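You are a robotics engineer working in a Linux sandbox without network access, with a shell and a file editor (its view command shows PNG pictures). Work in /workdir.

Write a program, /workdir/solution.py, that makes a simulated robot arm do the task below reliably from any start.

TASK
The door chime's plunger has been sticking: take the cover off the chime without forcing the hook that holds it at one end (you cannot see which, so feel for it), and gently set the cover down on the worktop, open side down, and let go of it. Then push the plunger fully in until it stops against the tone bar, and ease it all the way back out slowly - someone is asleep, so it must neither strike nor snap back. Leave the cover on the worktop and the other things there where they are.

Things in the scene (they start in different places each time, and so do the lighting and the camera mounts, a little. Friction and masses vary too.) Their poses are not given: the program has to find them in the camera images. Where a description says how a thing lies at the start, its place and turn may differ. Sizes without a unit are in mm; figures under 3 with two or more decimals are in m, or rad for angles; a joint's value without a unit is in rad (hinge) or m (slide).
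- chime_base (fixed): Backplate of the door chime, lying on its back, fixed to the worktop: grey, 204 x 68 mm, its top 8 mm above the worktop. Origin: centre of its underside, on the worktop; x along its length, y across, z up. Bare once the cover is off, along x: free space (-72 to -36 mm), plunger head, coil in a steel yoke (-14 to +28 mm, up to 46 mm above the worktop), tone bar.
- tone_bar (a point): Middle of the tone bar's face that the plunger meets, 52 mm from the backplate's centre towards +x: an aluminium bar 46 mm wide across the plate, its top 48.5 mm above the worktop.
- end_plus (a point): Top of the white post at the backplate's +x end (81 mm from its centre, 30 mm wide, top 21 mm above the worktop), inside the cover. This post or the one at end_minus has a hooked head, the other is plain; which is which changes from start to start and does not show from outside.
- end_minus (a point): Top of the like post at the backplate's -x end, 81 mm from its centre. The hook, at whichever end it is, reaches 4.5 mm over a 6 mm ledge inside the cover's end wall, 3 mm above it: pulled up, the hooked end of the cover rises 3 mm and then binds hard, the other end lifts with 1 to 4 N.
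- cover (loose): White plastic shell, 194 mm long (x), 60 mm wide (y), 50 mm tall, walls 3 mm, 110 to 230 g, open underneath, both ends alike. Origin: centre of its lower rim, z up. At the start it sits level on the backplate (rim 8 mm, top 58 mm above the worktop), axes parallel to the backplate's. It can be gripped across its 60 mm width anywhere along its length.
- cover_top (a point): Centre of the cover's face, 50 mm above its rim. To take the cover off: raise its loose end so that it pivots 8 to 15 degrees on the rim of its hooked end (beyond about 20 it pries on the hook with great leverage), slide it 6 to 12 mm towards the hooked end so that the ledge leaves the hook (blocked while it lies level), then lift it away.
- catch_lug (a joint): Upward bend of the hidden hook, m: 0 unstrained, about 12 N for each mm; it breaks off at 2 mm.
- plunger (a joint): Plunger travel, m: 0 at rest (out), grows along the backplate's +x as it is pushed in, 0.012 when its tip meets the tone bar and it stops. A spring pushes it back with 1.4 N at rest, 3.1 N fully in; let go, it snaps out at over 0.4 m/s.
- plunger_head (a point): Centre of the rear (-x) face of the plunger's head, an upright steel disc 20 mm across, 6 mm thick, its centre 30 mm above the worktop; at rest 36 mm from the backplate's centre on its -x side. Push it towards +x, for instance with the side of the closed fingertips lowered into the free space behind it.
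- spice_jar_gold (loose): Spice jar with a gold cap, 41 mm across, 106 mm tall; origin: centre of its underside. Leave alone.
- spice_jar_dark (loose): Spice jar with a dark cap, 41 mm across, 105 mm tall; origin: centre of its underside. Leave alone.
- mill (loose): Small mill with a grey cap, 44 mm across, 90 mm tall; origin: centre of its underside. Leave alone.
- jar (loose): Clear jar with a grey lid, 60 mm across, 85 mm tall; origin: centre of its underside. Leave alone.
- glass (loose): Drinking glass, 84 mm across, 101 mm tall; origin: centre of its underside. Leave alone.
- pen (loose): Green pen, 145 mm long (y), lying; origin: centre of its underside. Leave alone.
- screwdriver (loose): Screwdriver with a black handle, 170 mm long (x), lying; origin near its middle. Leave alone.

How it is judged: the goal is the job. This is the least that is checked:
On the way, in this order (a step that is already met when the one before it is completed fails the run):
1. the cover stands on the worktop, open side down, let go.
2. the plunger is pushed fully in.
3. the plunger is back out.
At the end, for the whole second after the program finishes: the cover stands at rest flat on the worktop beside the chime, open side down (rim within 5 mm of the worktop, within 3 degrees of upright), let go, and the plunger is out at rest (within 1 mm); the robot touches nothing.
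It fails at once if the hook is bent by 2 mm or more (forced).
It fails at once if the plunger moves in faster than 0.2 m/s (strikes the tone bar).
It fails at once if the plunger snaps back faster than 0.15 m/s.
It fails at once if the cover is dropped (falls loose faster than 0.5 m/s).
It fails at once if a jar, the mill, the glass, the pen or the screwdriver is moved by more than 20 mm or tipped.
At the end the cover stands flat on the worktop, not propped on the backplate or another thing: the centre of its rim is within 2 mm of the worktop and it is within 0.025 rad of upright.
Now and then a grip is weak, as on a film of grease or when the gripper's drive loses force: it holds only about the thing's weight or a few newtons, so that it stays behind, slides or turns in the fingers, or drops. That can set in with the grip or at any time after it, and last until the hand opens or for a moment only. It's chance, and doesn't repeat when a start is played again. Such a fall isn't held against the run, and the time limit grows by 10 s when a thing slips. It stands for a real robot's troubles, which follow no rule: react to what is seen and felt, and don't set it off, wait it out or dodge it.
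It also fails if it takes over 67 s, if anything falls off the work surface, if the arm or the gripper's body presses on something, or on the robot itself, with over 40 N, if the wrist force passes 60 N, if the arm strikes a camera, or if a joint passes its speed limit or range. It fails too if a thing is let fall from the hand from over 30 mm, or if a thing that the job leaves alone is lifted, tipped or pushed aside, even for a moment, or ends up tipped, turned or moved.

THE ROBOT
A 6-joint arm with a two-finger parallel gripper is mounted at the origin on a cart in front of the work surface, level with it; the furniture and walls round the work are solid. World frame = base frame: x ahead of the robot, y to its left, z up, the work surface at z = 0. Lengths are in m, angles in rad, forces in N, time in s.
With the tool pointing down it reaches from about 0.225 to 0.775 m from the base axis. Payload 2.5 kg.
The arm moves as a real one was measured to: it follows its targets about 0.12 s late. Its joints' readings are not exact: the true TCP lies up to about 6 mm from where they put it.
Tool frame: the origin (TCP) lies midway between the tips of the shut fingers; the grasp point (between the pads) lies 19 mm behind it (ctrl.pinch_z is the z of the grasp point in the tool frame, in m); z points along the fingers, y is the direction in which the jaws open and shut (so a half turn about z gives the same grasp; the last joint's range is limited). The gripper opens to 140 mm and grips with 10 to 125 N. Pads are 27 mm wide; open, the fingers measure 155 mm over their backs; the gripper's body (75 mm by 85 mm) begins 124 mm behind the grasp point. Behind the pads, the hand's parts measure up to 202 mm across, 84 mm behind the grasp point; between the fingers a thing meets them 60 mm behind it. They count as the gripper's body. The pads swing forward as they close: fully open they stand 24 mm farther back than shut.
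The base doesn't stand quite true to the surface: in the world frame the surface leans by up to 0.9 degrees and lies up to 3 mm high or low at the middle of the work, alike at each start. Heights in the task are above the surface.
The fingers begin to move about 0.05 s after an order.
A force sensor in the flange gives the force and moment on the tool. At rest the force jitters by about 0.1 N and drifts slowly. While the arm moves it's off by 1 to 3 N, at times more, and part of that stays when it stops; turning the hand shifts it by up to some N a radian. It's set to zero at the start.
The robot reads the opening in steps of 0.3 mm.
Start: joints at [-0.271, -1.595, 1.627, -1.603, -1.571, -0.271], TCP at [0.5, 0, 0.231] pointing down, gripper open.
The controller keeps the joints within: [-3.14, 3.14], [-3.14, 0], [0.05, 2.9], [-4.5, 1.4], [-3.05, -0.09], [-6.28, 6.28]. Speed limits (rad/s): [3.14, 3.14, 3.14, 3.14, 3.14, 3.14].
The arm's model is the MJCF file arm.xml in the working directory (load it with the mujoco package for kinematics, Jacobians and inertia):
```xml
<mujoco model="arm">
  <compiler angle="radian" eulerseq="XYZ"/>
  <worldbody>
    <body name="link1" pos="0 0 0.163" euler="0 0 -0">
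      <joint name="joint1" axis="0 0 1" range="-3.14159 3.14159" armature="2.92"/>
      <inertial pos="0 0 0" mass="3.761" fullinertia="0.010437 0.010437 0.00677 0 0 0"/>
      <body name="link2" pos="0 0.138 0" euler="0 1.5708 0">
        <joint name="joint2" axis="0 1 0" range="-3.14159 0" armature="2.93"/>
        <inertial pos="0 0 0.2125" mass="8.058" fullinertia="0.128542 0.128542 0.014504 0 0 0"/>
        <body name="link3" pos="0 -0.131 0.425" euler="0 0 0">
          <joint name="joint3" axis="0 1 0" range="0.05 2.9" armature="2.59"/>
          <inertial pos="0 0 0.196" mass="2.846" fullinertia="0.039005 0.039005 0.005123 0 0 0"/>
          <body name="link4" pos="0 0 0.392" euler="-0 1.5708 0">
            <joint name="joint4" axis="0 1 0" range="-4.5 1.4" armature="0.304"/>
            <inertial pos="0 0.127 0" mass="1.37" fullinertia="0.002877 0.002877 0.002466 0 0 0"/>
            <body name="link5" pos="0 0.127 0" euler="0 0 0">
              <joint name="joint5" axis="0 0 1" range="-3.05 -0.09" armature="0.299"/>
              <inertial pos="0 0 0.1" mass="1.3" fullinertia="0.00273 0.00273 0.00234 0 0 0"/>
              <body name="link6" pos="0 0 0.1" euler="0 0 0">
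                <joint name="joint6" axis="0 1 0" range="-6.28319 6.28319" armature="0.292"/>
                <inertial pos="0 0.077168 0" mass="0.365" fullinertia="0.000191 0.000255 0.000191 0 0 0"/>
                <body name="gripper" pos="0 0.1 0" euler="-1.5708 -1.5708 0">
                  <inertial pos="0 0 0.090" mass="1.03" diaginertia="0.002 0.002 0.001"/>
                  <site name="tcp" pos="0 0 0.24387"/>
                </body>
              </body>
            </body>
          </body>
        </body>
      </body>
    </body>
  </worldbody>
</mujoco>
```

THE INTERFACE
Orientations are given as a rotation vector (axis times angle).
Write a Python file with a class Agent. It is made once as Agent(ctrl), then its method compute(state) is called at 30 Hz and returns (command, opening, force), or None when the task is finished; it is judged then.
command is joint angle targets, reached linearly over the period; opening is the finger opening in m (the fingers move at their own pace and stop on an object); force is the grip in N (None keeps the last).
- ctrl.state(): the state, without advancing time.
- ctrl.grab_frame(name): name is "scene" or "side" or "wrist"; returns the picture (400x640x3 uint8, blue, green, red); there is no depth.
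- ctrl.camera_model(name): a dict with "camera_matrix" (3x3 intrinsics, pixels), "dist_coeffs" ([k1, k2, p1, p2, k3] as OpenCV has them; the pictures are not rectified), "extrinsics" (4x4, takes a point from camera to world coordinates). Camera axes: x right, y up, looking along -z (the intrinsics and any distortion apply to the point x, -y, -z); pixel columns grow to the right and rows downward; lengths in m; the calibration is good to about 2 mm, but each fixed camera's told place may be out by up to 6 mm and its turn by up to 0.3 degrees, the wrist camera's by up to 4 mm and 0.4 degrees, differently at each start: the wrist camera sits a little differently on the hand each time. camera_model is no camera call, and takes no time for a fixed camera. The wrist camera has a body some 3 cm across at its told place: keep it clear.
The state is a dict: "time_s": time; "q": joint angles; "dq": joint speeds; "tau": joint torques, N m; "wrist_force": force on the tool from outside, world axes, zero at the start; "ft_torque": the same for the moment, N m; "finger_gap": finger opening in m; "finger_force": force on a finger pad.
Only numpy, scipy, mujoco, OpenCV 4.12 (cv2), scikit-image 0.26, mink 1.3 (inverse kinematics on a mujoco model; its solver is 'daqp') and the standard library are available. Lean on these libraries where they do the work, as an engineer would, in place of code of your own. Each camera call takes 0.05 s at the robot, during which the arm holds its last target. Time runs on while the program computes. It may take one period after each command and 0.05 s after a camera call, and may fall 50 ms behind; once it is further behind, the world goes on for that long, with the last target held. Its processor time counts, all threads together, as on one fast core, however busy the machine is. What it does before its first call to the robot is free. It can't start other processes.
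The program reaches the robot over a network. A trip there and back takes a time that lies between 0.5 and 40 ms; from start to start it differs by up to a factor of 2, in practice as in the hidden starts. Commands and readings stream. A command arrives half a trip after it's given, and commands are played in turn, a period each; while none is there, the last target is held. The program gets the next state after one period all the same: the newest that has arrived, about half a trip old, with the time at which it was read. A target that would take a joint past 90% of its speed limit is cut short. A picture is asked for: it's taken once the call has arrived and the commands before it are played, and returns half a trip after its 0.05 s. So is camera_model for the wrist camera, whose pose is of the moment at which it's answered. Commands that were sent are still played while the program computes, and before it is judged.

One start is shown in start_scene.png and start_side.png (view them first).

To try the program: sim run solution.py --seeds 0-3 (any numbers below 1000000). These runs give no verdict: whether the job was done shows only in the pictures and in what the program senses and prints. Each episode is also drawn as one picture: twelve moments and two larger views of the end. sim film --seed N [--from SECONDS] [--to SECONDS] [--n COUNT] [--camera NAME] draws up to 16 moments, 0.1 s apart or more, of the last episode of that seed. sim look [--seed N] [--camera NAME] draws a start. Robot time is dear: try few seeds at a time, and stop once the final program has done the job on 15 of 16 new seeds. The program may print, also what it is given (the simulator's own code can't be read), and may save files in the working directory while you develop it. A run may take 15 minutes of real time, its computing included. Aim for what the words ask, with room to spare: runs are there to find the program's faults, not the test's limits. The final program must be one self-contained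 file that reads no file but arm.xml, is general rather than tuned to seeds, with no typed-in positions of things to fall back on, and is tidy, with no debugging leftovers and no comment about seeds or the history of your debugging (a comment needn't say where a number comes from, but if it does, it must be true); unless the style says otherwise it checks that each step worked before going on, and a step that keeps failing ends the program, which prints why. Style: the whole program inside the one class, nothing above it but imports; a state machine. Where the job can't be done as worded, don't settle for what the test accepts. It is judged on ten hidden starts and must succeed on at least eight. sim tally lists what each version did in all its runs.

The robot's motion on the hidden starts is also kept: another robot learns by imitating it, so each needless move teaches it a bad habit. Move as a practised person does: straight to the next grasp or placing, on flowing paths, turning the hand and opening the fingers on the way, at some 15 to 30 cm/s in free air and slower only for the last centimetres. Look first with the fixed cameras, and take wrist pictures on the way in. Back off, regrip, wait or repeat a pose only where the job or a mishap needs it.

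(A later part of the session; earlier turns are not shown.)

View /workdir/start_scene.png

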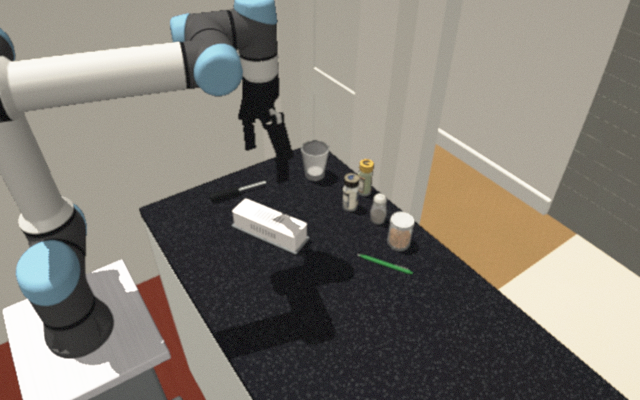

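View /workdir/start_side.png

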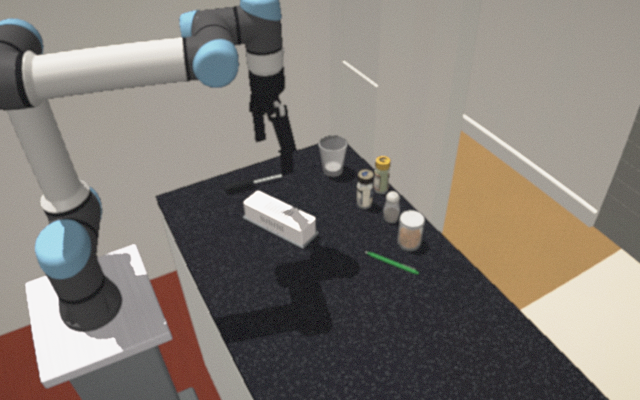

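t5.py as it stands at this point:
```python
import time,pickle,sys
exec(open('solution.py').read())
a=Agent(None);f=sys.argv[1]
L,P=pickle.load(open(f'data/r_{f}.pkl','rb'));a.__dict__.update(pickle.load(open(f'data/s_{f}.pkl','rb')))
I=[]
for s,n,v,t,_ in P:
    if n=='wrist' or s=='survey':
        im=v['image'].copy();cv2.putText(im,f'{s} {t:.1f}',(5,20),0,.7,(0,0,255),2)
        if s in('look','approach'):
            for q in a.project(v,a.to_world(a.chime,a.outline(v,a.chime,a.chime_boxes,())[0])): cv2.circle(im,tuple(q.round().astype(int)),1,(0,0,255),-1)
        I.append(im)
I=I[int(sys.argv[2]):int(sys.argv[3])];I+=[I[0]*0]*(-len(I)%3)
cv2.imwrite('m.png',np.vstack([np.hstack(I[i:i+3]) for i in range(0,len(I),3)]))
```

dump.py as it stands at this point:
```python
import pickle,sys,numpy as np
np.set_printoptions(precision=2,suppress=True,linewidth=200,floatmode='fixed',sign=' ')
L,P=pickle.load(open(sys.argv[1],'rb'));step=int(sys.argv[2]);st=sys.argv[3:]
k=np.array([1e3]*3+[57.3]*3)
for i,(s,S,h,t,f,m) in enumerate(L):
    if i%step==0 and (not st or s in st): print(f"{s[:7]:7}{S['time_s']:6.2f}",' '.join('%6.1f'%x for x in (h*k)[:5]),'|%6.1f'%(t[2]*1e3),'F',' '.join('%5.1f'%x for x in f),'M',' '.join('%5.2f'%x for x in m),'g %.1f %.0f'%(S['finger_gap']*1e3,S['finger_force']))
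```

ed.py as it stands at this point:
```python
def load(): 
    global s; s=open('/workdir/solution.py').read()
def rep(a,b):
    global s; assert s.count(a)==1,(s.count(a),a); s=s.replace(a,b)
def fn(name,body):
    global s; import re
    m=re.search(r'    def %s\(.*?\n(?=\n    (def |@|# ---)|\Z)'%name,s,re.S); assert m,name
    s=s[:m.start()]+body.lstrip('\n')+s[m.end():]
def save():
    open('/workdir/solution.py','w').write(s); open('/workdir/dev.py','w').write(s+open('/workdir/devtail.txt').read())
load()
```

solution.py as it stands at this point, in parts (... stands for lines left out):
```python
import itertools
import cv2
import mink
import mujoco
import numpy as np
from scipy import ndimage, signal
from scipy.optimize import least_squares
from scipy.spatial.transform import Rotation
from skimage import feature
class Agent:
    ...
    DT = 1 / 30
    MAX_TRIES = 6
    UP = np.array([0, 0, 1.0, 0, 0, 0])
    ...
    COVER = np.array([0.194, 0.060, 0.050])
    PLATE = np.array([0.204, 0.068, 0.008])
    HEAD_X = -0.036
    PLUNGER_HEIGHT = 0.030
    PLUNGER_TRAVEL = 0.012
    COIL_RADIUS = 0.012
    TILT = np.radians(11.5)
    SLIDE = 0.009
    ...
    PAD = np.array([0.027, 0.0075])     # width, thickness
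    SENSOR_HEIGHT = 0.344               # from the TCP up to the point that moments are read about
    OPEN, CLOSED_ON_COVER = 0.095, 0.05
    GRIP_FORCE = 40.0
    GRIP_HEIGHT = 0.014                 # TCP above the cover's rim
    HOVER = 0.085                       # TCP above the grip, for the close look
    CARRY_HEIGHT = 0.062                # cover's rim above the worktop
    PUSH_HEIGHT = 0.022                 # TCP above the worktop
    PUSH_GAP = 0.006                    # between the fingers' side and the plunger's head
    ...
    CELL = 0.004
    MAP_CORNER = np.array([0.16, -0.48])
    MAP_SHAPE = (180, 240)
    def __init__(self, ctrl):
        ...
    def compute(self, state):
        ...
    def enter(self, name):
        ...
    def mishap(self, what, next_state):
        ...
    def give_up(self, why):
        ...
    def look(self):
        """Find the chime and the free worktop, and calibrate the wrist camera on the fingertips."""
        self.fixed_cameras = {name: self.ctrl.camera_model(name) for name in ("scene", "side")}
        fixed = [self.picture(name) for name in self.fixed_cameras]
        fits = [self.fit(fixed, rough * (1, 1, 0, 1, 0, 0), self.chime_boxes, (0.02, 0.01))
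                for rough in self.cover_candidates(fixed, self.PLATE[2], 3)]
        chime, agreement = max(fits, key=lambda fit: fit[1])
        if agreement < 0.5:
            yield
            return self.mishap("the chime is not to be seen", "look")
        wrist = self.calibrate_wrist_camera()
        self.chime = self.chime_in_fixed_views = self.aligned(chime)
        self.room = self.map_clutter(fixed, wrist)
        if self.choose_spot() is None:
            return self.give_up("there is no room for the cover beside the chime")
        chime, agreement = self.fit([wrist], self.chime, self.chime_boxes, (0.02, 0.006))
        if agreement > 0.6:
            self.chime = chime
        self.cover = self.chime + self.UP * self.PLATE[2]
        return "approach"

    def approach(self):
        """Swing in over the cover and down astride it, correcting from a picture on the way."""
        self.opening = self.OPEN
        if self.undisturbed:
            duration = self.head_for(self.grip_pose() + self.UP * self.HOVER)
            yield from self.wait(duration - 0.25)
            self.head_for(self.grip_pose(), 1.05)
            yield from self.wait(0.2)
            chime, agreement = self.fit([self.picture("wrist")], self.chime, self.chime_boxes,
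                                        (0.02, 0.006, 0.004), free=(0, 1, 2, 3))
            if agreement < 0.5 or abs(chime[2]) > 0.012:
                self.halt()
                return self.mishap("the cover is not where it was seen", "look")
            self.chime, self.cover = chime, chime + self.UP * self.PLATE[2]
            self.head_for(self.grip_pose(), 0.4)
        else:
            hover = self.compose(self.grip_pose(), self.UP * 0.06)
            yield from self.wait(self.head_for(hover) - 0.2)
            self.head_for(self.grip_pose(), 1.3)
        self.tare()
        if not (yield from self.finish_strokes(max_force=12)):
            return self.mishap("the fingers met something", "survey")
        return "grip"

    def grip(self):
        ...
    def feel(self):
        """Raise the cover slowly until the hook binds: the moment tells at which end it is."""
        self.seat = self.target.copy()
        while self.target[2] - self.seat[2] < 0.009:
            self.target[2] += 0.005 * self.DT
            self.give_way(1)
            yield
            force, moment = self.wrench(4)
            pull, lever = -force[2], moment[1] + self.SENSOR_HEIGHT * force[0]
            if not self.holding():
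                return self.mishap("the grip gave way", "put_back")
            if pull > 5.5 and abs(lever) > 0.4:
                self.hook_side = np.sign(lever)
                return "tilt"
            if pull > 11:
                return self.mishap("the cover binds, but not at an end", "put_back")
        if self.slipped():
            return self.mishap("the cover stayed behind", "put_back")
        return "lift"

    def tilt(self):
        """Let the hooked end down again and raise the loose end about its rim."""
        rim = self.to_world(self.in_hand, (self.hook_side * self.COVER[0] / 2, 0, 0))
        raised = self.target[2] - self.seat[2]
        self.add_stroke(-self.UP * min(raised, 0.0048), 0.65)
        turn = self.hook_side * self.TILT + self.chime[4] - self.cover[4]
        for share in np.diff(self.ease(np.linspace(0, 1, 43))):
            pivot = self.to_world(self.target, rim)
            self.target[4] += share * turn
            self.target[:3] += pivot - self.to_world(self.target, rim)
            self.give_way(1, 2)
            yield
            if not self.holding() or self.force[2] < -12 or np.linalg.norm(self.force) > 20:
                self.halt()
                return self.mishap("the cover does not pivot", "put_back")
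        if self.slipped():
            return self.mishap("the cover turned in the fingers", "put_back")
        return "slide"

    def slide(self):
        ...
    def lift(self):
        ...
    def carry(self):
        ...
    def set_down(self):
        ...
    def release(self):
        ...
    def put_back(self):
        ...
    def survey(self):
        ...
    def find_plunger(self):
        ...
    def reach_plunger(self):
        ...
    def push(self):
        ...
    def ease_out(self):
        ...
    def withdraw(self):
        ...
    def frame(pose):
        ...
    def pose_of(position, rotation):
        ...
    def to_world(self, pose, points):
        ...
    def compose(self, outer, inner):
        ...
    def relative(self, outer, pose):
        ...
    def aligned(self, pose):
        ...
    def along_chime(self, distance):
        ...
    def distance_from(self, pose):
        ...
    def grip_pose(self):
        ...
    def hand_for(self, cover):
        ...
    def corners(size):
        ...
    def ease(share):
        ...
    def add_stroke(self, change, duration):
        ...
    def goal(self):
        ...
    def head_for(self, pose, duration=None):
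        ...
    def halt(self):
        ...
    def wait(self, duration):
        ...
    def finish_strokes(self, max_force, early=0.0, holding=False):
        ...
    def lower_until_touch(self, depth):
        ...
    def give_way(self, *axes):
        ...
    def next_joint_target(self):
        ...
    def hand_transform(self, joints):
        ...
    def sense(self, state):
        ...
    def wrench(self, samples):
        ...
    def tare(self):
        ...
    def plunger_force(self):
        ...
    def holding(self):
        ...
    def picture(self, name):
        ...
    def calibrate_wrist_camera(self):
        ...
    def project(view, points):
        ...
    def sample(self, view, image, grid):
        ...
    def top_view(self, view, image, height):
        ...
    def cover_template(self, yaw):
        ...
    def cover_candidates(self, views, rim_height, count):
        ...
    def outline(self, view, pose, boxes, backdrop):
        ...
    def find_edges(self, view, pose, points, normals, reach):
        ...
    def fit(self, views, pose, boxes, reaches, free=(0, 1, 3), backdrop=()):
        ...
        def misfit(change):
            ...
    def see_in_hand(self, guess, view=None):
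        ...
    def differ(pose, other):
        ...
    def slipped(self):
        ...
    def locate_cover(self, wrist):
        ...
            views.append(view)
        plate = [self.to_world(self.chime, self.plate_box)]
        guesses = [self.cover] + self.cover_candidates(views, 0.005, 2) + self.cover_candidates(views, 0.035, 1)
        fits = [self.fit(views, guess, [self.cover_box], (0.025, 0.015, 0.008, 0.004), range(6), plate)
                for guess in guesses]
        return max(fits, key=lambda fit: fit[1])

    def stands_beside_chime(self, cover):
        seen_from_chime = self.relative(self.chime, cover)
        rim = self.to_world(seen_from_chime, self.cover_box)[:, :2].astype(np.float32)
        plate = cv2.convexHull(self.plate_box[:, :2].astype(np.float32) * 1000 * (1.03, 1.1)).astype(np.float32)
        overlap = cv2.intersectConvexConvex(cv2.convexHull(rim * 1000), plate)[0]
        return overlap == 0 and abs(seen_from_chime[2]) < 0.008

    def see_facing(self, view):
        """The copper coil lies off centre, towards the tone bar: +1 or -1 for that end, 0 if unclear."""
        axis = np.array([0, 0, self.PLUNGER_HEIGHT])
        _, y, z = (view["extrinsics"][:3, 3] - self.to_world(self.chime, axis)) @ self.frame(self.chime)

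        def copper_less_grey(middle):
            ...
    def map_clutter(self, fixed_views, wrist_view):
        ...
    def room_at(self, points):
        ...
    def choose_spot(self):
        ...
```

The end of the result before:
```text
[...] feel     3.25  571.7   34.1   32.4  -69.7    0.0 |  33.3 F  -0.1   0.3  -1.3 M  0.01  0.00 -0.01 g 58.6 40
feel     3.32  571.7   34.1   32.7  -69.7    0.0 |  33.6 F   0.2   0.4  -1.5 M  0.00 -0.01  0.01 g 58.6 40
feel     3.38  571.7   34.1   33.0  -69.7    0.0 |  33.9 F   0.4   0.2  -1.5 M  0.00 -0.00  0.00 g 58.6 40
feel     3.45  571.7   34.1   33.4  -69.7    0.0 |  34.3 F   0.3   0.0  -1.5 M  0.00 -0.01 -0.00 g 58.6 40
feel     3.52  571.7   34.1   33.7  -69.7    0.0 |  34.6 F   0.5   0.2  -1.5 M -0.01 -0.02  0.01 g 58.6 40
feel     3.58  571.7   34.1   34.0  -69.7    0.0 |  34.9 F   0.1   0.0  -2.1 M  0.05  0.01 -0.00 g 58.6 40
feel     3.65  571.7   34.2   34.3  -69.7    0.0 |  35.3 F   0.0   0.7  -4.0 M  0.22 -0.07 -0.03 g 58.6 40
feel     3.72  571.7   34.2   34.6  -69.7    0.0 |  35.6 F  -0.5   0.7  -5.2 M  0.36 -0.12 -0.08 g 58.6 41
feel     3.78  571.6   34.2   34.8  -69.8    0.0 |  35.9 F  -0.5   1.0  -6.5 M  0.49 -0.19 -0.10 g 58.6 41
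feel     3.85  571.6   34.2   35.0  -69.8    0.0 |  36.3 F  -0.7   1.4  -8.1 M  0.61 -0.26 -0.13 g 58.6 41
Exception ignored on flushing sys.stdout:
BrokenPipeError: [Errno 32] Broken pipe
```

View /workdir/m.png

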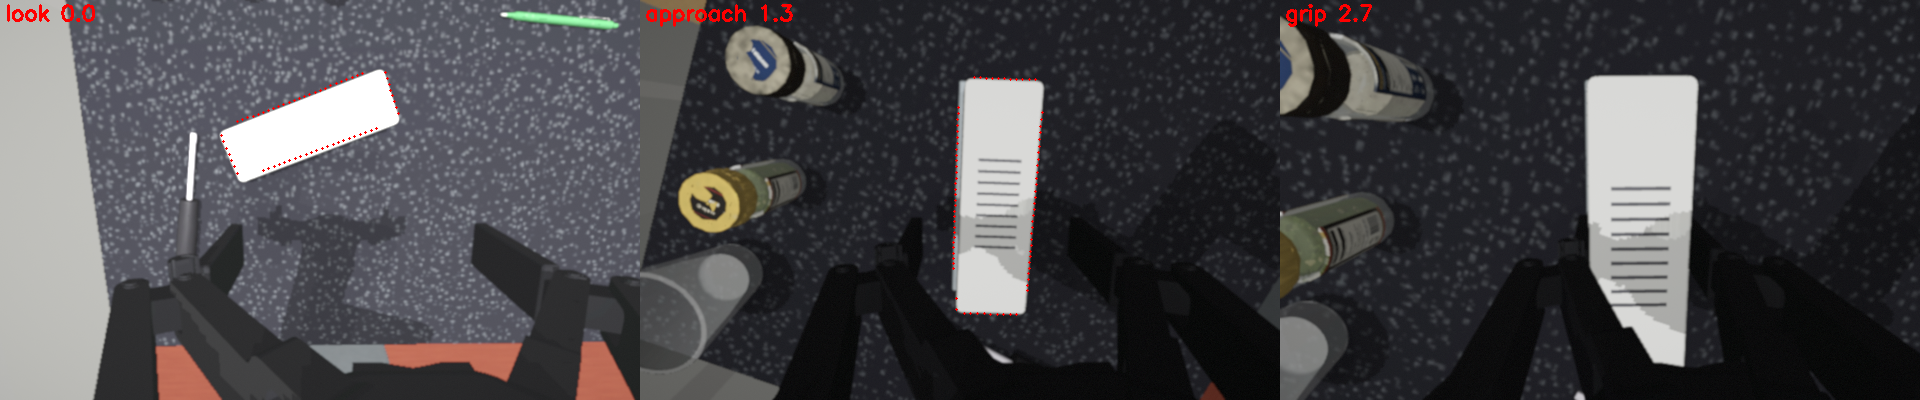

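```bash
cd /workdir; python3 - <<'E'
from ed import *
rep('''self.fit([wrist], self.chime, self.chime_boxes, (0.02, 0.006))
        if agreement > 0.6:
            self.chime = chime
''','''self.fit([wrist], self.chime, self.chime_boxes, (0.02, 0.006), free=(0, 1, 2, 3))
        if agreement > 0.6:
            self.chime = chime * (1, 1, 0, 1, 0, 0)
''')
rep("abs(chime[2]) > 0.012","abs(chime[2]) > 0.018")
t=open('devtail.txt').read()
t=t.replace("    def inject(s,out): return out\n",'''    t0=None;over=False;fake=False
    def inject(s,out):
        import json
        c=json.load(open('/workdir/inj.json')).get(f"{s.chime_in_fixed_views[0]*1e3:.0f}") if s.chime is not None else None
        s.fake=False
        if not c or s.over: return out
        t=s.state['time_s']
        if s.t0 is None and s.stage==c[0]: s.t0=t+c[1]
        if s.t0 is not None and t>=s.t0:
            if t>s.t0+c[2]+.2 or (out[1]>.075): s.over=True;return out
            s.fake=True
            if t<=s.t0+c[2]: return out[0],max(out[1],c[3]),out[2]
        return out
''').replace("        out=super().compute(st)\n","        if s.fake and st['finger_gap']>.055: st=dict(st,finger_force=41.)\n        out=super().compute(st)\n")
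t=t.replace("if s.stage!='survey'","if s.stage not in('survey','look')")
open('devtail.txt','w').write(t)
save()
E
echo '{"570":["grip",0.2,30,0.0599],"600":["tilt",0.8,0.2,0.062],"483":["lift",0.0,0.25,0.062],"610":["lift",0.55,0.3,0.062],"629":["carry",0.35,0.3,0.062]}' > inj.json;  sim run dev.py --seeds 1-5
```

```text
seed 1: stopped at 8.17 s: the program stopped with an error, or used up its computing time (8.17 s)
  peaks (forces smoothed over 0.04 s; joint_speed as a share of its limit): {'wrist_N': 4.09, 'joint_speed': 0.72}
  printed:
    Traceback (most recent call last):
      File "/workdir/dev.py", line 809, in compute
        out=super().compute(st)
      File "/workdir/dev.py", line 101, in compute
        next(self.steps)
        ~~~~^^^^^^^^^^^^
      File "/workdir/dev.py", line 318, in survey
        return "find_plunger" if self.stands_beside_chime(self.cover) else "approach"
                                 ~~~~~~~~~~~~~~~~~~~~~~~~^^^^^^^^^^^^
      File "/workdir/dev.py", line 701, in stands_beside_chime
        plate = cv2.convexHull(self.plate_box[:, :2].astype(np.float32) * 1000 * (1.03, 1.1)).astype(np.float32)
                ~~~~~~~~~~~~~~^^^^^^^^^^^^^^^^^^^^^^^^^^^^^^^^^^^^^^^^^^^^^^^^^^^^^^^^^^^^^^^
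    cv2.error: OpenCV(4.12.0) /io/opencv/modules/imgproc/src/convhull.cpp:143: error: (-215:Assertion failed) total >= 0 && (depth == CV_32F || depth == CV_32S) in function 'convexHull'
    
    5.2 s, lift: the cover slipped in the fingers
seed 2: stopped at 7.39 s: the program stopped with an error, or used up its computing time (7.39 s)
  peaks (forces smoothed over 0.04 s; joint_speed as a share of its limit): {'wrist_N': 7.6, 'joint_speed': 0.55}
  printed:
    Traceback (most recent call last):
      File "/workdir/dev.py", line 809, in compute
        out=super().compute(st)
      File "/workdir/dev.py", line 101, in compute
        next(self.steps)
        ~~~~^^^^^^^^^^^^
      File "/workdir/dev.py", line 318, in survey
        return "find_plunger" if self.stands_beside_chime(self.cover) else "approach"
                                 ~~~~~~~~~~~~~~~~~~~~~~~~^^^^^^^^^^^^
      File "/workdir/dev.py", line 701, in stands_beside_chime
        plate = cv2.convexHull(self.plate_box[:, :2].astype(np.float32) * 1000 * (1.03, 1.1)).astype(np.float32)
                ~~~~~~~~~~~~~~^^^^^^^^^^^^^^^^^^^^^^^^^^^^^^^^^^^^^^^^^^^^^^^^^^^^^^^^^^^^^^^
    cv2.error: OpenCV(4.12.0) /io/opencv/modules/imgproc/src/convhull.cpp:143: error: (-215:Assertion failed) total >= 0 && (depth == CV_32F || depth == CV_32S) in function 'convexHull'
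    
    5.2 s, tilt: the cover turned in the fingers
seed 3: stopped at 10.87 s: the program stopped with an error, or used up its computing time (10.87 s)
  peaks (forces smoothed over 0.04 s; joint_speed as a share of its limit): {'wrist_N': 9.74, 'joint_speed': 0.5}
  printed:
    Traceback (most recent call last):
      File "/workdir/dev.py", line 809, in compute
        out=super().compute(st)
      File "/workdir/dev.py", line 101, in compute
        next(self.steps)
        ~~~~^^^^^^^^^^^^
      File "/workdir/dev.py", line 318, in survey
        return "find_plunger" if self.stands_beside_chime(self.cover) else "approach"
                                 ~~~~~~~~~~~~~~~~~~~~~~~~^^^^^^^^^^^^
      File "/workdir/dev.py", line 701, in stands_beside_chime
        plate = cv2.convexHull(self.plate_box[:, :2].astype(np.float32) * 1000 * (1.03, 1.1)).astype(np.float32)
                ~~~~~~~~~~~~~~^^^^^^^^^^^^^^^^^^^^^^^^^^^^^^^^^^^^^^^^^^^^^^^^^^^^^^^^^^^^^^^
    cv2.error: OpenCV(4.12.0) /io/opencv/modules/imgproc/src/convhull.cpp:143: error: (-215:Assertion failed) total >= 0 && (depth == CV_32F || depth == CV_32S) in function 'convexHull'
    
    7.5 s, lift: the cover slipped in the fingers
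seed 4: stopped at 9.22 s: the program stopped with an error, or used up its computing time (9.22 s)
  peaks (forces smoothed over 0.04 s; joint_speed as a share of its limit): {'wrist_N': 9.2, 'joint_speed': 0.63}
  printed:
    Traceback (most recent call last):
      File "/workdir/dev.py", line 809, in compute
        out=super().compute(st)
      File "/workdir/dev.py", line 101, in compute
        next(self.steps)
        ~~~~^^^^^^^^^^^^
      File "/workdir/dev.py", line 318, in survey
        return "find_plunger" if self.stands_beside_chime(self.cover) else "approach"
                                 ~~~~~~~~~~~~~~~~~~~~~~~~^^^^^^^^^^^^
      File "/workdir/dev.py", line 701, in stands_beside_chime
        plate = cv2.convexHull(self.plate_box[:, :2].astype(np.float32) * 1000 * (1.03, 1.1)).astype(np.float32)
                ~~~~~~~~~~~~~~^^^^^^^^^^^^^^^^^^^^^^^^^^^^^^^^^^^^^^^^^^^^^^^^^^^^^^^^^^^^^^^
    cv2.error: OpenCV(4.12.0) /io/opencv/modules/imgproc/src/convhull.cpp:143: error: (-215:Assertion failed) total >= 0 && (depth == CV_32F || depth == CV_32S) in function 'convexHull'
    
    7.7 s, carry: the cover was lost on the way
seed 5: stopped at 11.53 s: the program stopped with an error, or used up its computing time (11.53 s, 0.05 s of it while the program computed)
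  peaks (forces smoothed over 0.04 s; joint_speed as a share of its limit): {'wrist_N': 8.01, 'joint_speed': 0.63}
  printed:
    Traceback (most recent call last):
      File "/workdir/dev.py", line 809, in compute
        out=super().compute(st)
      File "/workdir/dev.py", line 101, in compute
        next(self.steps)
        ~~~~^^^^^^^^^^^^
      File "/workdir/dev.py", line 318, in survey
        return "find_plunger" if self.stands_beside_chime(self.cover) else "approach"
                                 ~~~~~~~~~~~~~~~~~~~~~~~~^^^^^^^^^^^^
      File "/workdir/dev.py", line 701, in stands_beside_chime
        plate = cv2.convexHull(self.plate_box[:, :2].astype(np.float32) * 1000 * (1.03, 1.1)).astype(np.float32)
                ~~~~~~~~~~~~~~^^^^^^^^^^^^^^^^^^^^^^^^^^^^^^^^^^^^^^^^^^^^^^^^^^^^^^^^^^^^^^^
    cv2.error: OpenCV(4.12.0) /io/opencv/modules/imgproc/src/convhull.cpp:143: error: (-215:Assertion failed) total >= 0 && (depth == CV_32F || depth == CV_32S) in function 'convexHull'
    
    10.0 s, release: the cover may not stand flat
seed 1 drawn, picture: /workdir/pics/film_22_1.png
seed 2 drawn, picture: /workdir/pics/film_22_2.png
seed 3 drawn, picture: /workdir/pics/film_22_3.png
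seed 4 drawn, picture: /workdir/pics/film_22_4.png
seed 5 drawn, picture: /workdir/pics/film_22_5.png
5 run
```

```bash
cd /workdir; python3 - <<'E'
from ed import *
fn('stands_beside_chime','''
    def stands_beside_chime(self, cover):
        cover = self.relative(self.chime, cover)
        outlines = [cv2.convexHull((points[:, :2] * 1000).astype(np.float32))
                    for points in (self.to_world(cover, self.cover_box), self.plate_box * (1.03, 1.1, 1))]
        return cv2.intersectConvexConvex(*outlines)[0] == 0 and abs(cover[2]) < 0.008
''')
rep('''        while self.target[2] - self.seat[2] < 0.009:
            self.target[2] += 0.005 * self.DT
''','''        may_be_free = self.tries["slide"] > 0
        while (raised := self.target[2] - self.seat[2]) < (0.015 if may_be_free else 0.009):
            self.target[2] += (0.005 if raised < 0.007 else 0.009) * self.DT
''')
rep('''        if self.slipped():
            return self.mishap("the cover stayed behind"''','''        if not may_be_free or self.slipped():
            return self.mishap("the cover stayed behind"''')
t=open('devtail.txt').read()
t=t.replace("        out=super().compute(st)\n","        try: out=super().compute(st)\n        except Exception:\n            import traceback;traceback.print_exc();out=None\n")
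open('devtail.txt','w').write(t)
save()
E
sim run dev.py --seeds 1-5
```

```text
seed 1: ran (24.94 s, 0.13 s of it while the program computed)
  peaks (forces smoothed over 0.04 s; joint_speed as a share of its limit): {'wrist_N': 7.77, 'joint_speed': 0.72}
  printed:
    4.4 s, feel: the cover stayed behind
    Done: the cover stands on the worktop and the plunger went fully in and out.
    570_115 facing -1 look@0.0 approach@0.0 {567.0 110.6 4.9 -67.2 1.00} grip@2.2 {0.1 -14.2 2.0 0.72} feel@2.7 [F [-0.1 -0.3  0.6]] put_back@4.4 {-1.3 -14.9 4.2 0.72} survey@5.5 <[   0.6   -0.5    9.2 -179.9   -0.9   -0. ] 1.00> approach@6.8 grip@8.8 {0.5 -15.9 0.0 0.71} feel@9.3 [F [-0.1  0.7  3. ]] tilt@10.4 [pull 5.6 lever 0.44 My 0.10 rise 5.3] {0.4 -16.0 0.1 0.72} slide@11.8 lift@13.1 {0.3 -16.0 0.2 0.72} carry@13.7 set_down@14.4 {0.3 -16.0 0.3 0.72} release@16.4 [dz 1.3] {0.2 -14.4 0.4 0.79} find_plunger@16.6 reach_plunger@17.1 push@18.9 ease_out@20.8 [F 5.8] withdraw@22.8 None@23.6
seed 2: ran (25.0 s, 0.08 s of it while the program computed)
  peaks (forces smoothed over 0.04 s; joint_speed as a share of its limit): {'wrist_N': 9.31, 'joint_speed': 0.55}
  printed:
    5.2 s, tilt: the cover turned in the fingers
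    Done: the cover stands on the worktop and the plunger went fully in and out.
    600_51 facing 1 look@0.0 approach@0.0 {598.8 37.7 3.5 65.7 0.99} grip@2.2 {0.6 -14.0 -2.4 0.60} feel@2.6 [F [-0.2 -0.   3.1]] tilt@3.8 [pull 5.5 lever -0.43 My -0.16 rise 5.3] {-1.6 -24.1 2.4 0.61} put_back@5.2 {-1.6 -24.0 2.4 0.61} survey@5.9 <[-2.   1.  10.5 -1.  -0.1  0.3] 0.98> approach@7.2 grip@9.1 {0.3 -16.4 -0.3 0.60} feel@9.6 [F [0.2 0.2 3.5]] tilt@10.8 [pull 7.1 lever -0.41 My -0.22 rise 5.8] {0.0 -16.7 -0.1 0.72} slide@12.2 lift@13.5 {1.9 -16.5 -0.2 0.67} carry@14.1 set_down@14.8 {-0.1 -17.6 0.4 0.72} release@16.6 [dz 2.5] {-0.0 -16.2 0.2 0.78} find_plunger@16.8 reach_plunger@17.3 push@19.1 ease_out@21.0 [F 6.1] withdraw@22.9 None@23.7
seed 3: ran (28.95 s, 0.28 s of it while the program computed)
  peaks (forces smoothed over 0.04 s; joint_speed as a share of its limit): {'wrist_N': 13.55, 'joint_speed': 0.5}
  printed:
    7.5 s, lift: the cover slipped in the fingers
    19.3 s, release: the cover may not stand flat
    Done: the cover stands on the worktop and the plunger went fully in and out.
    483_-135 facing -1 look@0.0 approach@0.0 {482.9 -137.7 5.7 -85.4 0.94} grip@2.5 {-0.8 -17.1 1.2 0.62} feel@3.0 [F [-0.3  0.   4. ]] tilt@4.2 [pull 7.9 lever 0.45 My -0.03 rise 6.0] {-1.0 -16.6 1.6 0.59} slide@5.6 lift@6.9 {7.4 -42.8 -1.6 0.66} put_back@7.5 {7.5 -42.7 -1.7 0.64} survey@9.3 <[17.3  2.   6.9  1.2  1.3  2.1] 1.00> approach@10.7 grip@12.7 {1.3 -15.6 -0.8 0.72} feel@13.2 [F [-2.1 -3.9 10.9]] {1.1 -15.6 -0.6 0.72} lift@15.6 {1.3 -15.7 -0.7 0.72} carry@16.2 set_down@16.9 {1.3 -15.6 -0.8 0.72} release@19.1 [dz 0.6] {-0.2 -18.0 2.0 0.65} survey@19.3 <[  -1.  -107.7   -2.3 -179.8   -1.7   -2.9] 0.99> find_plunger@20.6 reach_plunger@20.6 push@22.8 ease_out@24.9 [F 5.6] withdraw@26.8 None@27.6
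seed 4: ran (25.57 s, 0.09 s of it while the program computed)
  peaks (forces smoothed over 0.04 s; joint_speed as a share of its limit): {'wrist_N': 9.2, 'joint_speed': 0.63}
  printed:
    7.7 s, carry: the cover was lost on the way
    Done: the cover stands on the worktop and the plunger went fully in and out.
    610_-123 facing 1 look@0.0 approach@0.0 {613.8 -127.5 0.2 70.8 0.99} grip@2.3 {1.1 -13.9 -1.3 0.58} feel@2.8 [F [ 0.5 -0.1  2.2]] tilt@4.1 [pull 8.3 lever -0.41 My -0.26 rise 6.0] {1.3 -14.3 -1.4 0.67} slide@5.5 lift@6.8 {1.0 -14.1 -1.0 0.70} carry@7.3 survey@7.7 <[-12.7   4.   15.1  -2.4  -3.6   4.3] 1.00> approach@9.0 grip@11.0 {6.9 -15.9 -0.4 0.64} feel@11.5 [F [0.1 0.7 4.9]] {4.5 -15.9 -0.5 0.66} lift@13.8 {2.2 -15.8 -0.1 0.64} carry@14.5 set_down@15.2 {-0.5 -16.4 0.6 0.63} release@16.9 [dz 2.9] {-1.6 -18.1 2.5 0.70} find_plunger@17.1 reach_plunger@17.6 push@19.4 ease_out@21.4 [F 5.8] withdraw@23.5 None@24.3
seed 5: ran (19.7 s, 0.17 s of it while the program computed)
  peaks (forces smoothed over 0.04 s; joint_speed as a share of its limit): {'wrist_N': 8.57, 'joint_speed': 0.63}
  printed:
    9.9 s, release: the cover may not stand flat
    Done: the cover stands on the worktop and the plunger went fully in and out.
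    629_-2 facing -1 look@0.0 approach@0.0 {627.4 -10.3 2.5 -88.1 0.99} grip@2.5 {-1.2 -13.3 1.8 0.69} feel@3.0 [F [-0.   0.5  3.4]] tilt@4.2 [pull 6.8 lever -0.41 My -0.22 rise 5.8] {-1.2 -13.2 1.7 0.61} slide@5.6 lift@6.9 {-1.0 -13.2 1.4 0.67} carry@7.5 set_down@8.2 {-5.5 -30.9 7.7 0.57} release@9.7 [dz 4.5] {-5.6 -43.7 9.1 0.52} survey@9.9 <[  -0.9 -112.4    1.5    0.7    0.8   -4.8] 0.99> find_plunger@11.3 reach_plunger@11.3 push@13.5 ease_out@15.6 [F 5.6] withdraw@17.6 None@18.4
seed 1 drawn, picture: /workdir/pics/film_27_1.png
seed 2 drawn, picture: /workdir/pics/film_27_2.png
seed 3 drawn, picture: /workdir/pics/film_27_3.png
seed 4 drawn, picture: /workdir/pics/film_27_4.png
seed 5 drawn, picture: /workdir/pics/film_27_5.png
5 run
```

View /workdir/pics/film_27_3.png

```bash
cd /workdir; python3 t5.py 610_-123 4 13;  python3 dump.py data/r_629_-2.pkl 2 carry set_down release; python3 dump.py data/r_483_-135.pkl 2 lift put_back release
```

View /workdir/m.png

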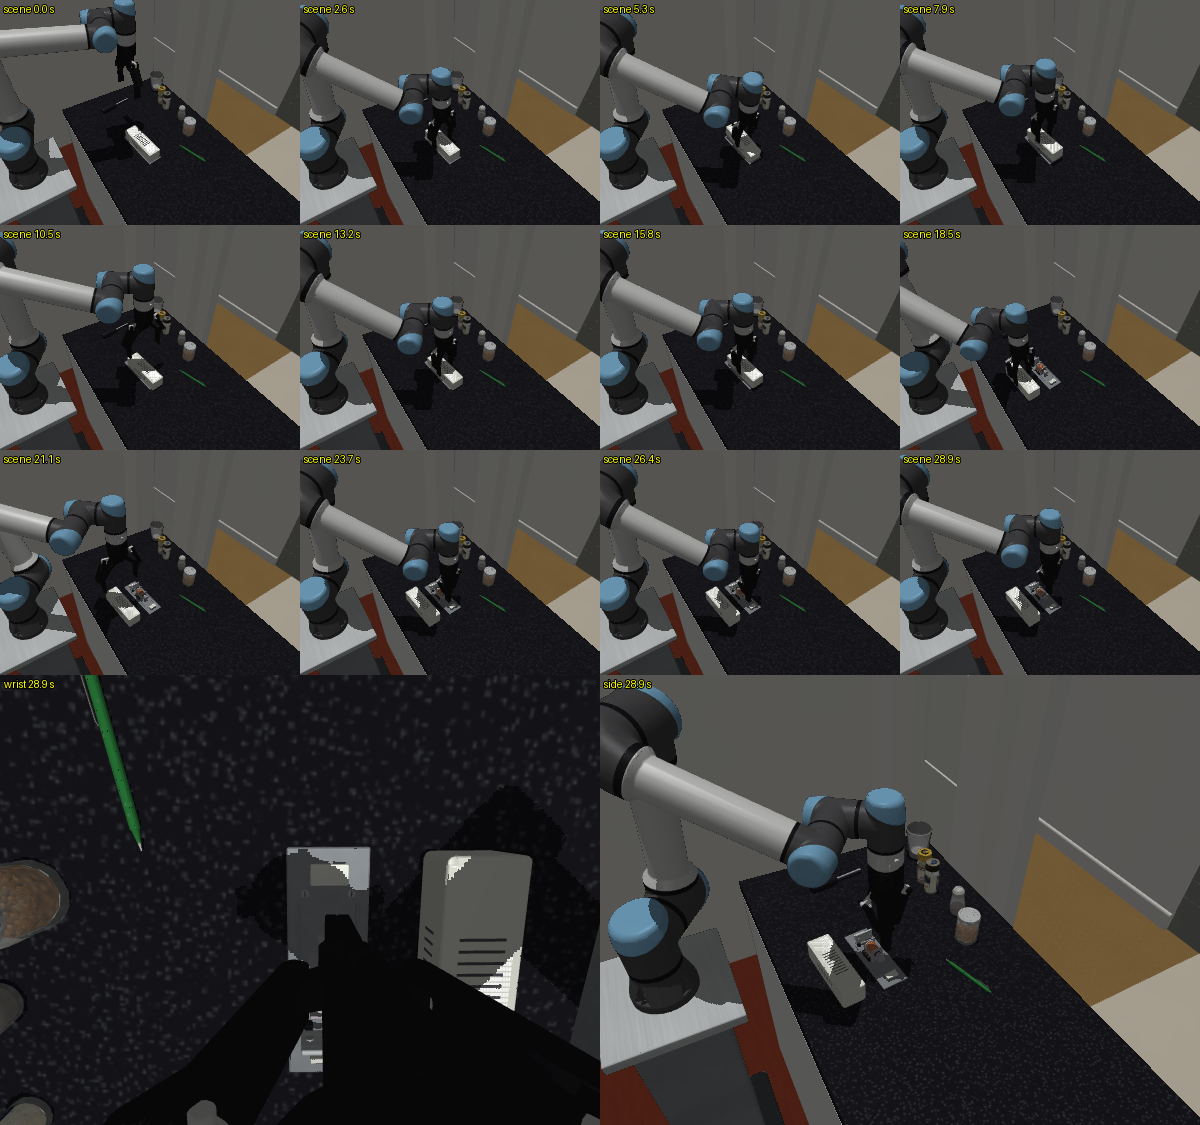

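```text
carry    7.51  627.0    1.1   72.7  -88.1   -2.3 |  78.6 F  -0.1   0.3  -1.4 M -0.01  0.06  0.02 g 58.8 42
carry    7.64  627.1    0.4   77.4  -88.2   -0.6 |  78.8 F  -0.2   0.3  -2.0 M -0.02  0.00  0.01 g 58.8 42
carry    7.71  626.7    0.5   78.1  -88.2   -0.3 |  78.8 F   0.3   0.3  -1.9 M  0.04 -0.01  0.00 g 58.8 42
carry    7.78  624.9    0.3   78.4  -88.2   -0.1 |  78.8 F  -0.5   1.2  -1.5 M  0.14  0.03  0.02 g 58.8 42
carry    7.84  620.2   -0.3   78.5  -88.1   -0.0 |  78.8 F   0.3   1.4  -2.0 M  0.22  0.02 -0.01 g 58.8 42
carry    7.91  611.8   -1.4   78.6  -88.1   -0.0 |  78.8 F   0.3   2.5  -1.6 M  0.20  0.04  0.00 g 58.8 41
carry    7.97  599.7   -3.1   78.7  -88.1   -0.0 |  78.8 F  -0.9   1.9   0.0 M  0.13  0.02  0.01 g 61.7 41
carry    8.04  584.9   -5.1   78.8  -88.1   -0.0 |  78.8 F  -1.3   0.4   2.1 M  0.17 -0.01 -0.07 g 62.0 41
carry    8.11  568.8   -7.2   78.9  -88.1   -0.0 |  78.8 F   0.2   1.1  -2.0 M -0.01  0.01  0.02 g 62.0 41
carry    8.18  553.0   -9.3   78.9  -88.1   -0.0 |  78.8 F   0.2  -0.1  -1.7 M -0.09 -0.00 -0.01 g 62.0 41
set_dow  8.31  530.1  -12.2   78.9  -88.1   -0.0 |  78.7 F  -0.4  -1.5  -1.6 M -0.34 -0.00  0.01 g 59.4 41
set_dow  8.38  525.3  -12.9   78.9  -88.1   -0.0 |  77.6 F   0.5   0.6  -2.4 M -0.00 -0.03 -0.02 g 59.4 41
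set_dow  8.44  521.1  -13.4   78.6  -88.1   -0.1 |  75.1 F  -0.3  -0.4  -1.6 M -0.11  0.01  0.01 g 59.4 42
set_dow  8.51  518.8  -13.8   77.5  -88.1   -0.2 |  71.3 F  -0.2  -0.3  -1.3 M -0.07  0.00 -0.00 g 59.4 42
set_dow  8.57  518.0  -14.0   75.4  -88.2   -0.6 |  66.3 F  -0.7   0.8  -1.0 M -0.03  0.02  0.01 g 59.4 42
set_dow  8.64  517.7  -14.2   71.9  -88.2   -1.2 |  60.8 F  -0.5   0.5  -1.1 M  0.01  0.04  0.00 g 59.4 42
set_dow  8.71  517.6  -14.3   67.3  -88.1   -1.9 |  55.2 F   0.3   1.1  -1.2 M  0.01  0.08  0.01 g 59.4 42
set_dow  8.78  517.5  -14.4   62.1  -88.1   -2.7 |  50.3 F  -0.5   1.1  -1.1 M -0.02  0.14  0.02 g 59.4 42
set_dow  8.84  517.4  -14.5   56.7  -88.1   -3.6 |  46.5 F  -0.8   0.4  -1.4 M  0.02  0.19  0.01 g 59.4 42
set_dow  8.91  517.3  -14.5   51.8  -88.1   -4.4 |  44.0 F  -0.5   0.1  -2.1 M -0.02  0.21  0.02 g 59.4 42
set_dow  8.97  517.3  -14.6   47.8  -88.1   -5.0 |  42.9 F  -0.5   0.1  -1.8 M  0.01  0.28  0.03 g 59.4 42
set_dow  9.04  517.3  -14.6   45.0  -88.1   -5.5 |  42.3 F  -1.2  -0.1  -1.9 M  0.00  0.33  0.05 g 59.4 42
set_dow  9.11  517.3  -14.6   43.4  -88.1   -5.7 |  41.9 F  -1.4   0.2  -1.5 M  0.01  0.33  0.04 g 59.4 42
set_dow  9.18  517.3  -14.7   42.5  -88.1   -5.8 |  41.5 F  -1.0   0.3  -1.3 M  0.03  0.31  0.03 g 59.4 42
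set_dow  9.24  517.3  -14.7   41.9  -88.1   -5.9 |  41.1 F  -0.7   0.2  -0.9 M  0.03  0.31  0.02 g 59.4 42
set_dow  9.31  517.4  -14.8   41.5  -88.1   -5.9 |  40.7 F  -0.8   0.0  -0.9 M  0.02  0.31  0.03 g 59.4 42
set_dow  9.38  517.4  -14.8   41.1  -88.1   -5.9 |  40.3 F  -0.7   0.4  -1.2 M  0.02  0.29  0.04 g 59.4 42
set_dow  9.44  517.4  -14.8   40.7  -88.1   -5.9 |  39.9 F  -0.8   0.0  -0.7 M -0.01  0.29  0.03 g 59.4 42
set_dow  9.51  517.4  -14.8   40.4  -88.1   -5.9 |  39.5 F  -0.6  -0.1  -0.2 M -0.05  0.27  0.02 g 59.4 42
set_dow  9.57  517.4  -14.8   40.0  -88.1   -5.9 |  39.1 F  -1.0  -0.1   0.3 M -0.10  0.25  0.00 g 59.4 42
set_dow  9.64  517.5  -14.8   39.6  -88.1   -5.9 |  38.7 F  -1.1  -0.0   1.2 M -0.12  0.25 -0.00 g 59.4 42
release  9.71  517.5  -14.8   39.3  -88.1   -5.9 |  38.5 F  -1.6   0.1   1.6 M -0.14  0.25 -0.02 g 59.4 42
release  9.78  517.5  -14.8   38.9  -88.1   -5.9 |  38.5 F  -0.3   0.3   1.1 M  0.05 -0.02  0.09 g 60.2 28
release  9.84  517.5  -14.8   38.7  -88.1   -5.9 |  38.5 F  -0.9  -0.1   0.3 M  0.00  0.25  0.04 g 75.3 0
lift     6.92  483.9 -151.4   50.1  -85.4   11.5 |  52.2 F  -0.1   0.2  -2.1 M -0.00 -0.51 -0.01 g 58.6 42
lift     6.98  483.9 -151.4   51.1  -85.4   11.5 |  52.8 F  -0.3  -0.2  -1.7 M -0.04 -0.50  0.00 g 59.6 41
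lift     7.05  484.0 -151.4   51.9  -85.4   11.4 |  54.9 F   0.3   0.1   0.0 M -0.01 -0.42 -0.01 g 62.0 41
lift     7.12  484.0 -151.4   52.8  -85.4   11.2 |  58.4 F   0.5   0.3  -0.9 M -0.01 -0.45 -0.00 g 62.0 41
lift     7.18  483.9 -151.3   54.6  -85.4   10.5 |  63.1 F   0.4   0.0  -0.8 M -0.01 -0.44 -0.01 g 62.0 41
lift     7.25  483.8 -151.1   57.6  -85.4    9.3 |  68.4 F   0.7   0.2  -0.6 M  0.00 -0.40 -0.01 g 61.2 41
lift     7.32  483.7 -150.6   61.8  -85.4    7.6 |  73.5 F   0.4  -0.4  -2.3 M  0.00 -0.36 -0.01 g 57.5 41
lift     7.38  483.7 -150.1   66.7  -85.4    5.8 |  77.7 F   0.1  -0.2  -2.2 M -0.01 -0.25 -0.01 g 57.5 41
lift     7.45  483.7 -149.5   71.6  -85.4    3.9 |  80.5 F  -0.5  -0.2  -1.4 M -0.01 -0.12 -0.01 g 57.5 43
put_bac  7.52  483.7 -149.0   75.9  -85.3    2.3 |  80.2 F  -0.6   0.6  -2.3 M -0.00 -0.01 -0.00 g 57.5 43
put_bac  7.65  483.8 -148.4   80.5  -85.3    0.6 |  75.9 F  -0.7   0.0  -1.0 M  0.00  0.11 -0.01 g 57.5 43
put_bac  7.72  483.8 -148.3   79.3  -85.3    1.1 |  75.9 F  -0.0  -0.1  -1.4 M  0.02  0.04 -0.00 g 57.5 43
put_bac  7.78  483.7 -148.7   77.2  -85.3    1.8 |  75.9 F   0.9  -0.3  -2.2 M -0.01 -0.14 -0.01 g 57.5 43
put_bac  7.92  483.6 -149.0   75.8  -85.4    2.2 |  75.8 F   0.3  -0.1  -1.7 M -0.00 -0.10 -0.02 g 57.5 43
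put_bac  7.98  483.6 -149.0   75.8  -85.3    2.3 |  75.3 F   0.0  -0.1  -1.7 M -0.01 -0.09 -0.00 g 57.5 43
put_bac  8.05  483.6 -148.9   75.6  -85.3    2.3 |  74.4 F   0.1   0.1  -1.4 M -0.01 -0.09 -0.01 g 57.5 43
put_bac  8.12  483.6 -148.9   75.2  -85.3    2.3 |  73.1 F   0.5   0.0  -1.3 M -0.00 -0.09 -0.00 g 57.5 43
put_bac  8.18  483.6 -149.0   74.4  -85.3    2.3 |  71.4 F   0.6   0.0  -1.5 M -0.01 -0.09 -0.01 g 57.5 43
put_bac  8.25  483.7 -149.0   73.2  -85.3    2.3 |  69.3 F  -0.2  -0.1  -1.7 M  0.01 -0.09 -0.01 g 57.5 43
put_bac  8.32  483.7 -149.0   71.6  -85.3    2.4 |  67.1 F   0.4  -0.1  -1.2 M -0.00 -0.10 -0.00 g 57.5 43
put_bac  8.38  483.6 -149.0   69.7  -85.3    2.4 |  64.7 F   0.4  -0.2  -0.9 M  0.02 -0.10 -0.01 g 57.5 43
put_bac  8.45  483.6 -149.1   67.5  -85.3    2.5 |  62.5 F   0.1  -0.2  -1.5 M -0.00 -0.10 -0.01 g 57.5 43
put_bac  8.52  483.6 -149.1   65.3  -85.3    2.6 |  60.4 F  -0.0   0.5  -1.6 M -0.01 -0.09 -0.01 g 57.5 43
put_bac  8.58  483.6 -149.1   63.0  -85.3    2.6 |  58.7 F  -0.1   0.4  -1.7 M  0.00 -0.10 -0.01 g 57.5 43
put_bac  8.65  483.6 -149.2   61.0  -85.3    2.7 |  57.4 F  -0.2   0.3  -1.3 M  0.00 -0.11 -0.01 g 57.5 43
put_bac  8.72  483.6 -149.2   59.2  -85.3    2.7 |  56.6 F  -0.0  -0.4  -1.7 M -0.00 -0.17 -0.01 g 57.5 43
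put_bac  8.78  483.6 -149.3   57.8  -85.3    2.8 |  56.2 F   0.1  -0.2  -1.5 M -0.01 -0.21 -0.02 g 57.5 43
put_bac  8.85  483.6 -149.3   56.8  -85.3    2.8 |  56.0 F   0.5  -0.1  -1.6 M -0.01 -0.25 -0.02 g 57.5 43
put_bac  8.92  483.6 -149.3   56.3  -85.3    2.8 |  55.8 F   0.4  -0.2  -1.5 M -0.00 -0.26 -0.02 g 57.5 43
put_bac  8.98  483.6 -149.4   56.0  -85.3    2.8 |  55.4 F   0.5   0.3  -1.5 M -0.01 -0.24 -0.02 g 57.5 43
put_bac  9.05  483.6 -149.4   55.8  -85.3    2.8 |  55.0 F  -0.0  -0.1  -1.7 M -0.00 -0.24 -0.00 g 57.5 43
put_bac  9.12  483.6 -149.4   55.4  -85.3    2.8 |  54.6 F   0.9   0.1  -1.1 M -0.05 -0.37 -0.01 g 57.5 43
put_bac  9.18  483.7 -149.5   55.1  -85.3    2.8 |  54.2 F   1.5  -0.5  -0.2 M -0.16 -0.52  0.02 g 57.5 43
put_bac  9.25  483.7 -149.6   54.8  -85.3    2.8 |  53.8 F   2.0  -1.0   1.0 M -0.26 -0.64  0.04 g 57.5 43
put_bac  9.32  483.7 -149.7   54.4  -85.3    2.8 |  53.4 F   2.8  -1.1   1.5 M -0.35 -0.79  0.07 g 57.5 44
lift    15.64  485.5 -155.1   41.2  -84.1    1.3 |  42.0 F  -0.3   0.7  -1.7 M -0.02  0.00 -0.00 g 58.8 40
lift    15.71  485.5 -155.1   41.5  -84.1    1.3 |  43.8 F   0.1   0.8  -2.1 M -0.01 -0.01  0.01 g 58.8 40
lift    15.78  485.4 -155.0   42.0  -84.1    1.3 |  47.6 F  -0.1   0.8  -2.5 M -0.02 -0.01  0.01 g 58.8 40
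lift    15.84  485.3 -155.0   43.6  -84.1    1.2 |  53.2 F   0.1   0.3  -2.9 M -0.02 -0.02 -0.00 g 58.8 40
lift    15.91  485.3 -155.0   46.8  -84.1    1.1 |  60.1 F  -0.0   0.4  -3.1 M -0.02 -0.01  0.00 g 58.8 40
lift    15.97  485.4 -154.9   51.9  -84.1    1.0 |  67.3 F   1.0   0.7  -2.9 M -0.01 -0.00  0.00 g 58.8 40
lift    16.04  485.6 -154.9   58.2  -84.1    0.8 |  73.6 F   0.5  -0.7  -2.7 M  0.01  0.02 -0.01 g 58.8 40
lift    16.11  485.8 -154.9   65.0  -84.1    0.5 |  78.4 F  -0.3  -0.2  -3.0 M  0.05  0.03  0.00 g 58.8 40
lift    16.18  485.9 -154.9   71.3  -84.1    0.3 |  81.2 F   0.5   0.8  -2.2 M  0.05  0.04  0.00 g 58.8 40
release 19.09  373.4 -146.8   20.5  -85.4   -0.0 |  19.9 F   1.0  -0.1   2.5 M  0.05  0.08  0.01 g 58.8 40
release 19.16  373.3 -146.7   20.2  -85.4   -0.0 |  19.9 F  -0.2   0.3  -0.3 M  0.06  0.07  0.00 g 66.8 0
release 19.23  373.3 -146.7   20.0  -85.4   -0.0 |  19.9 F   0.1  -0.0   0.1 M  0.05  0.05 -0.00 g 82.9 0
```

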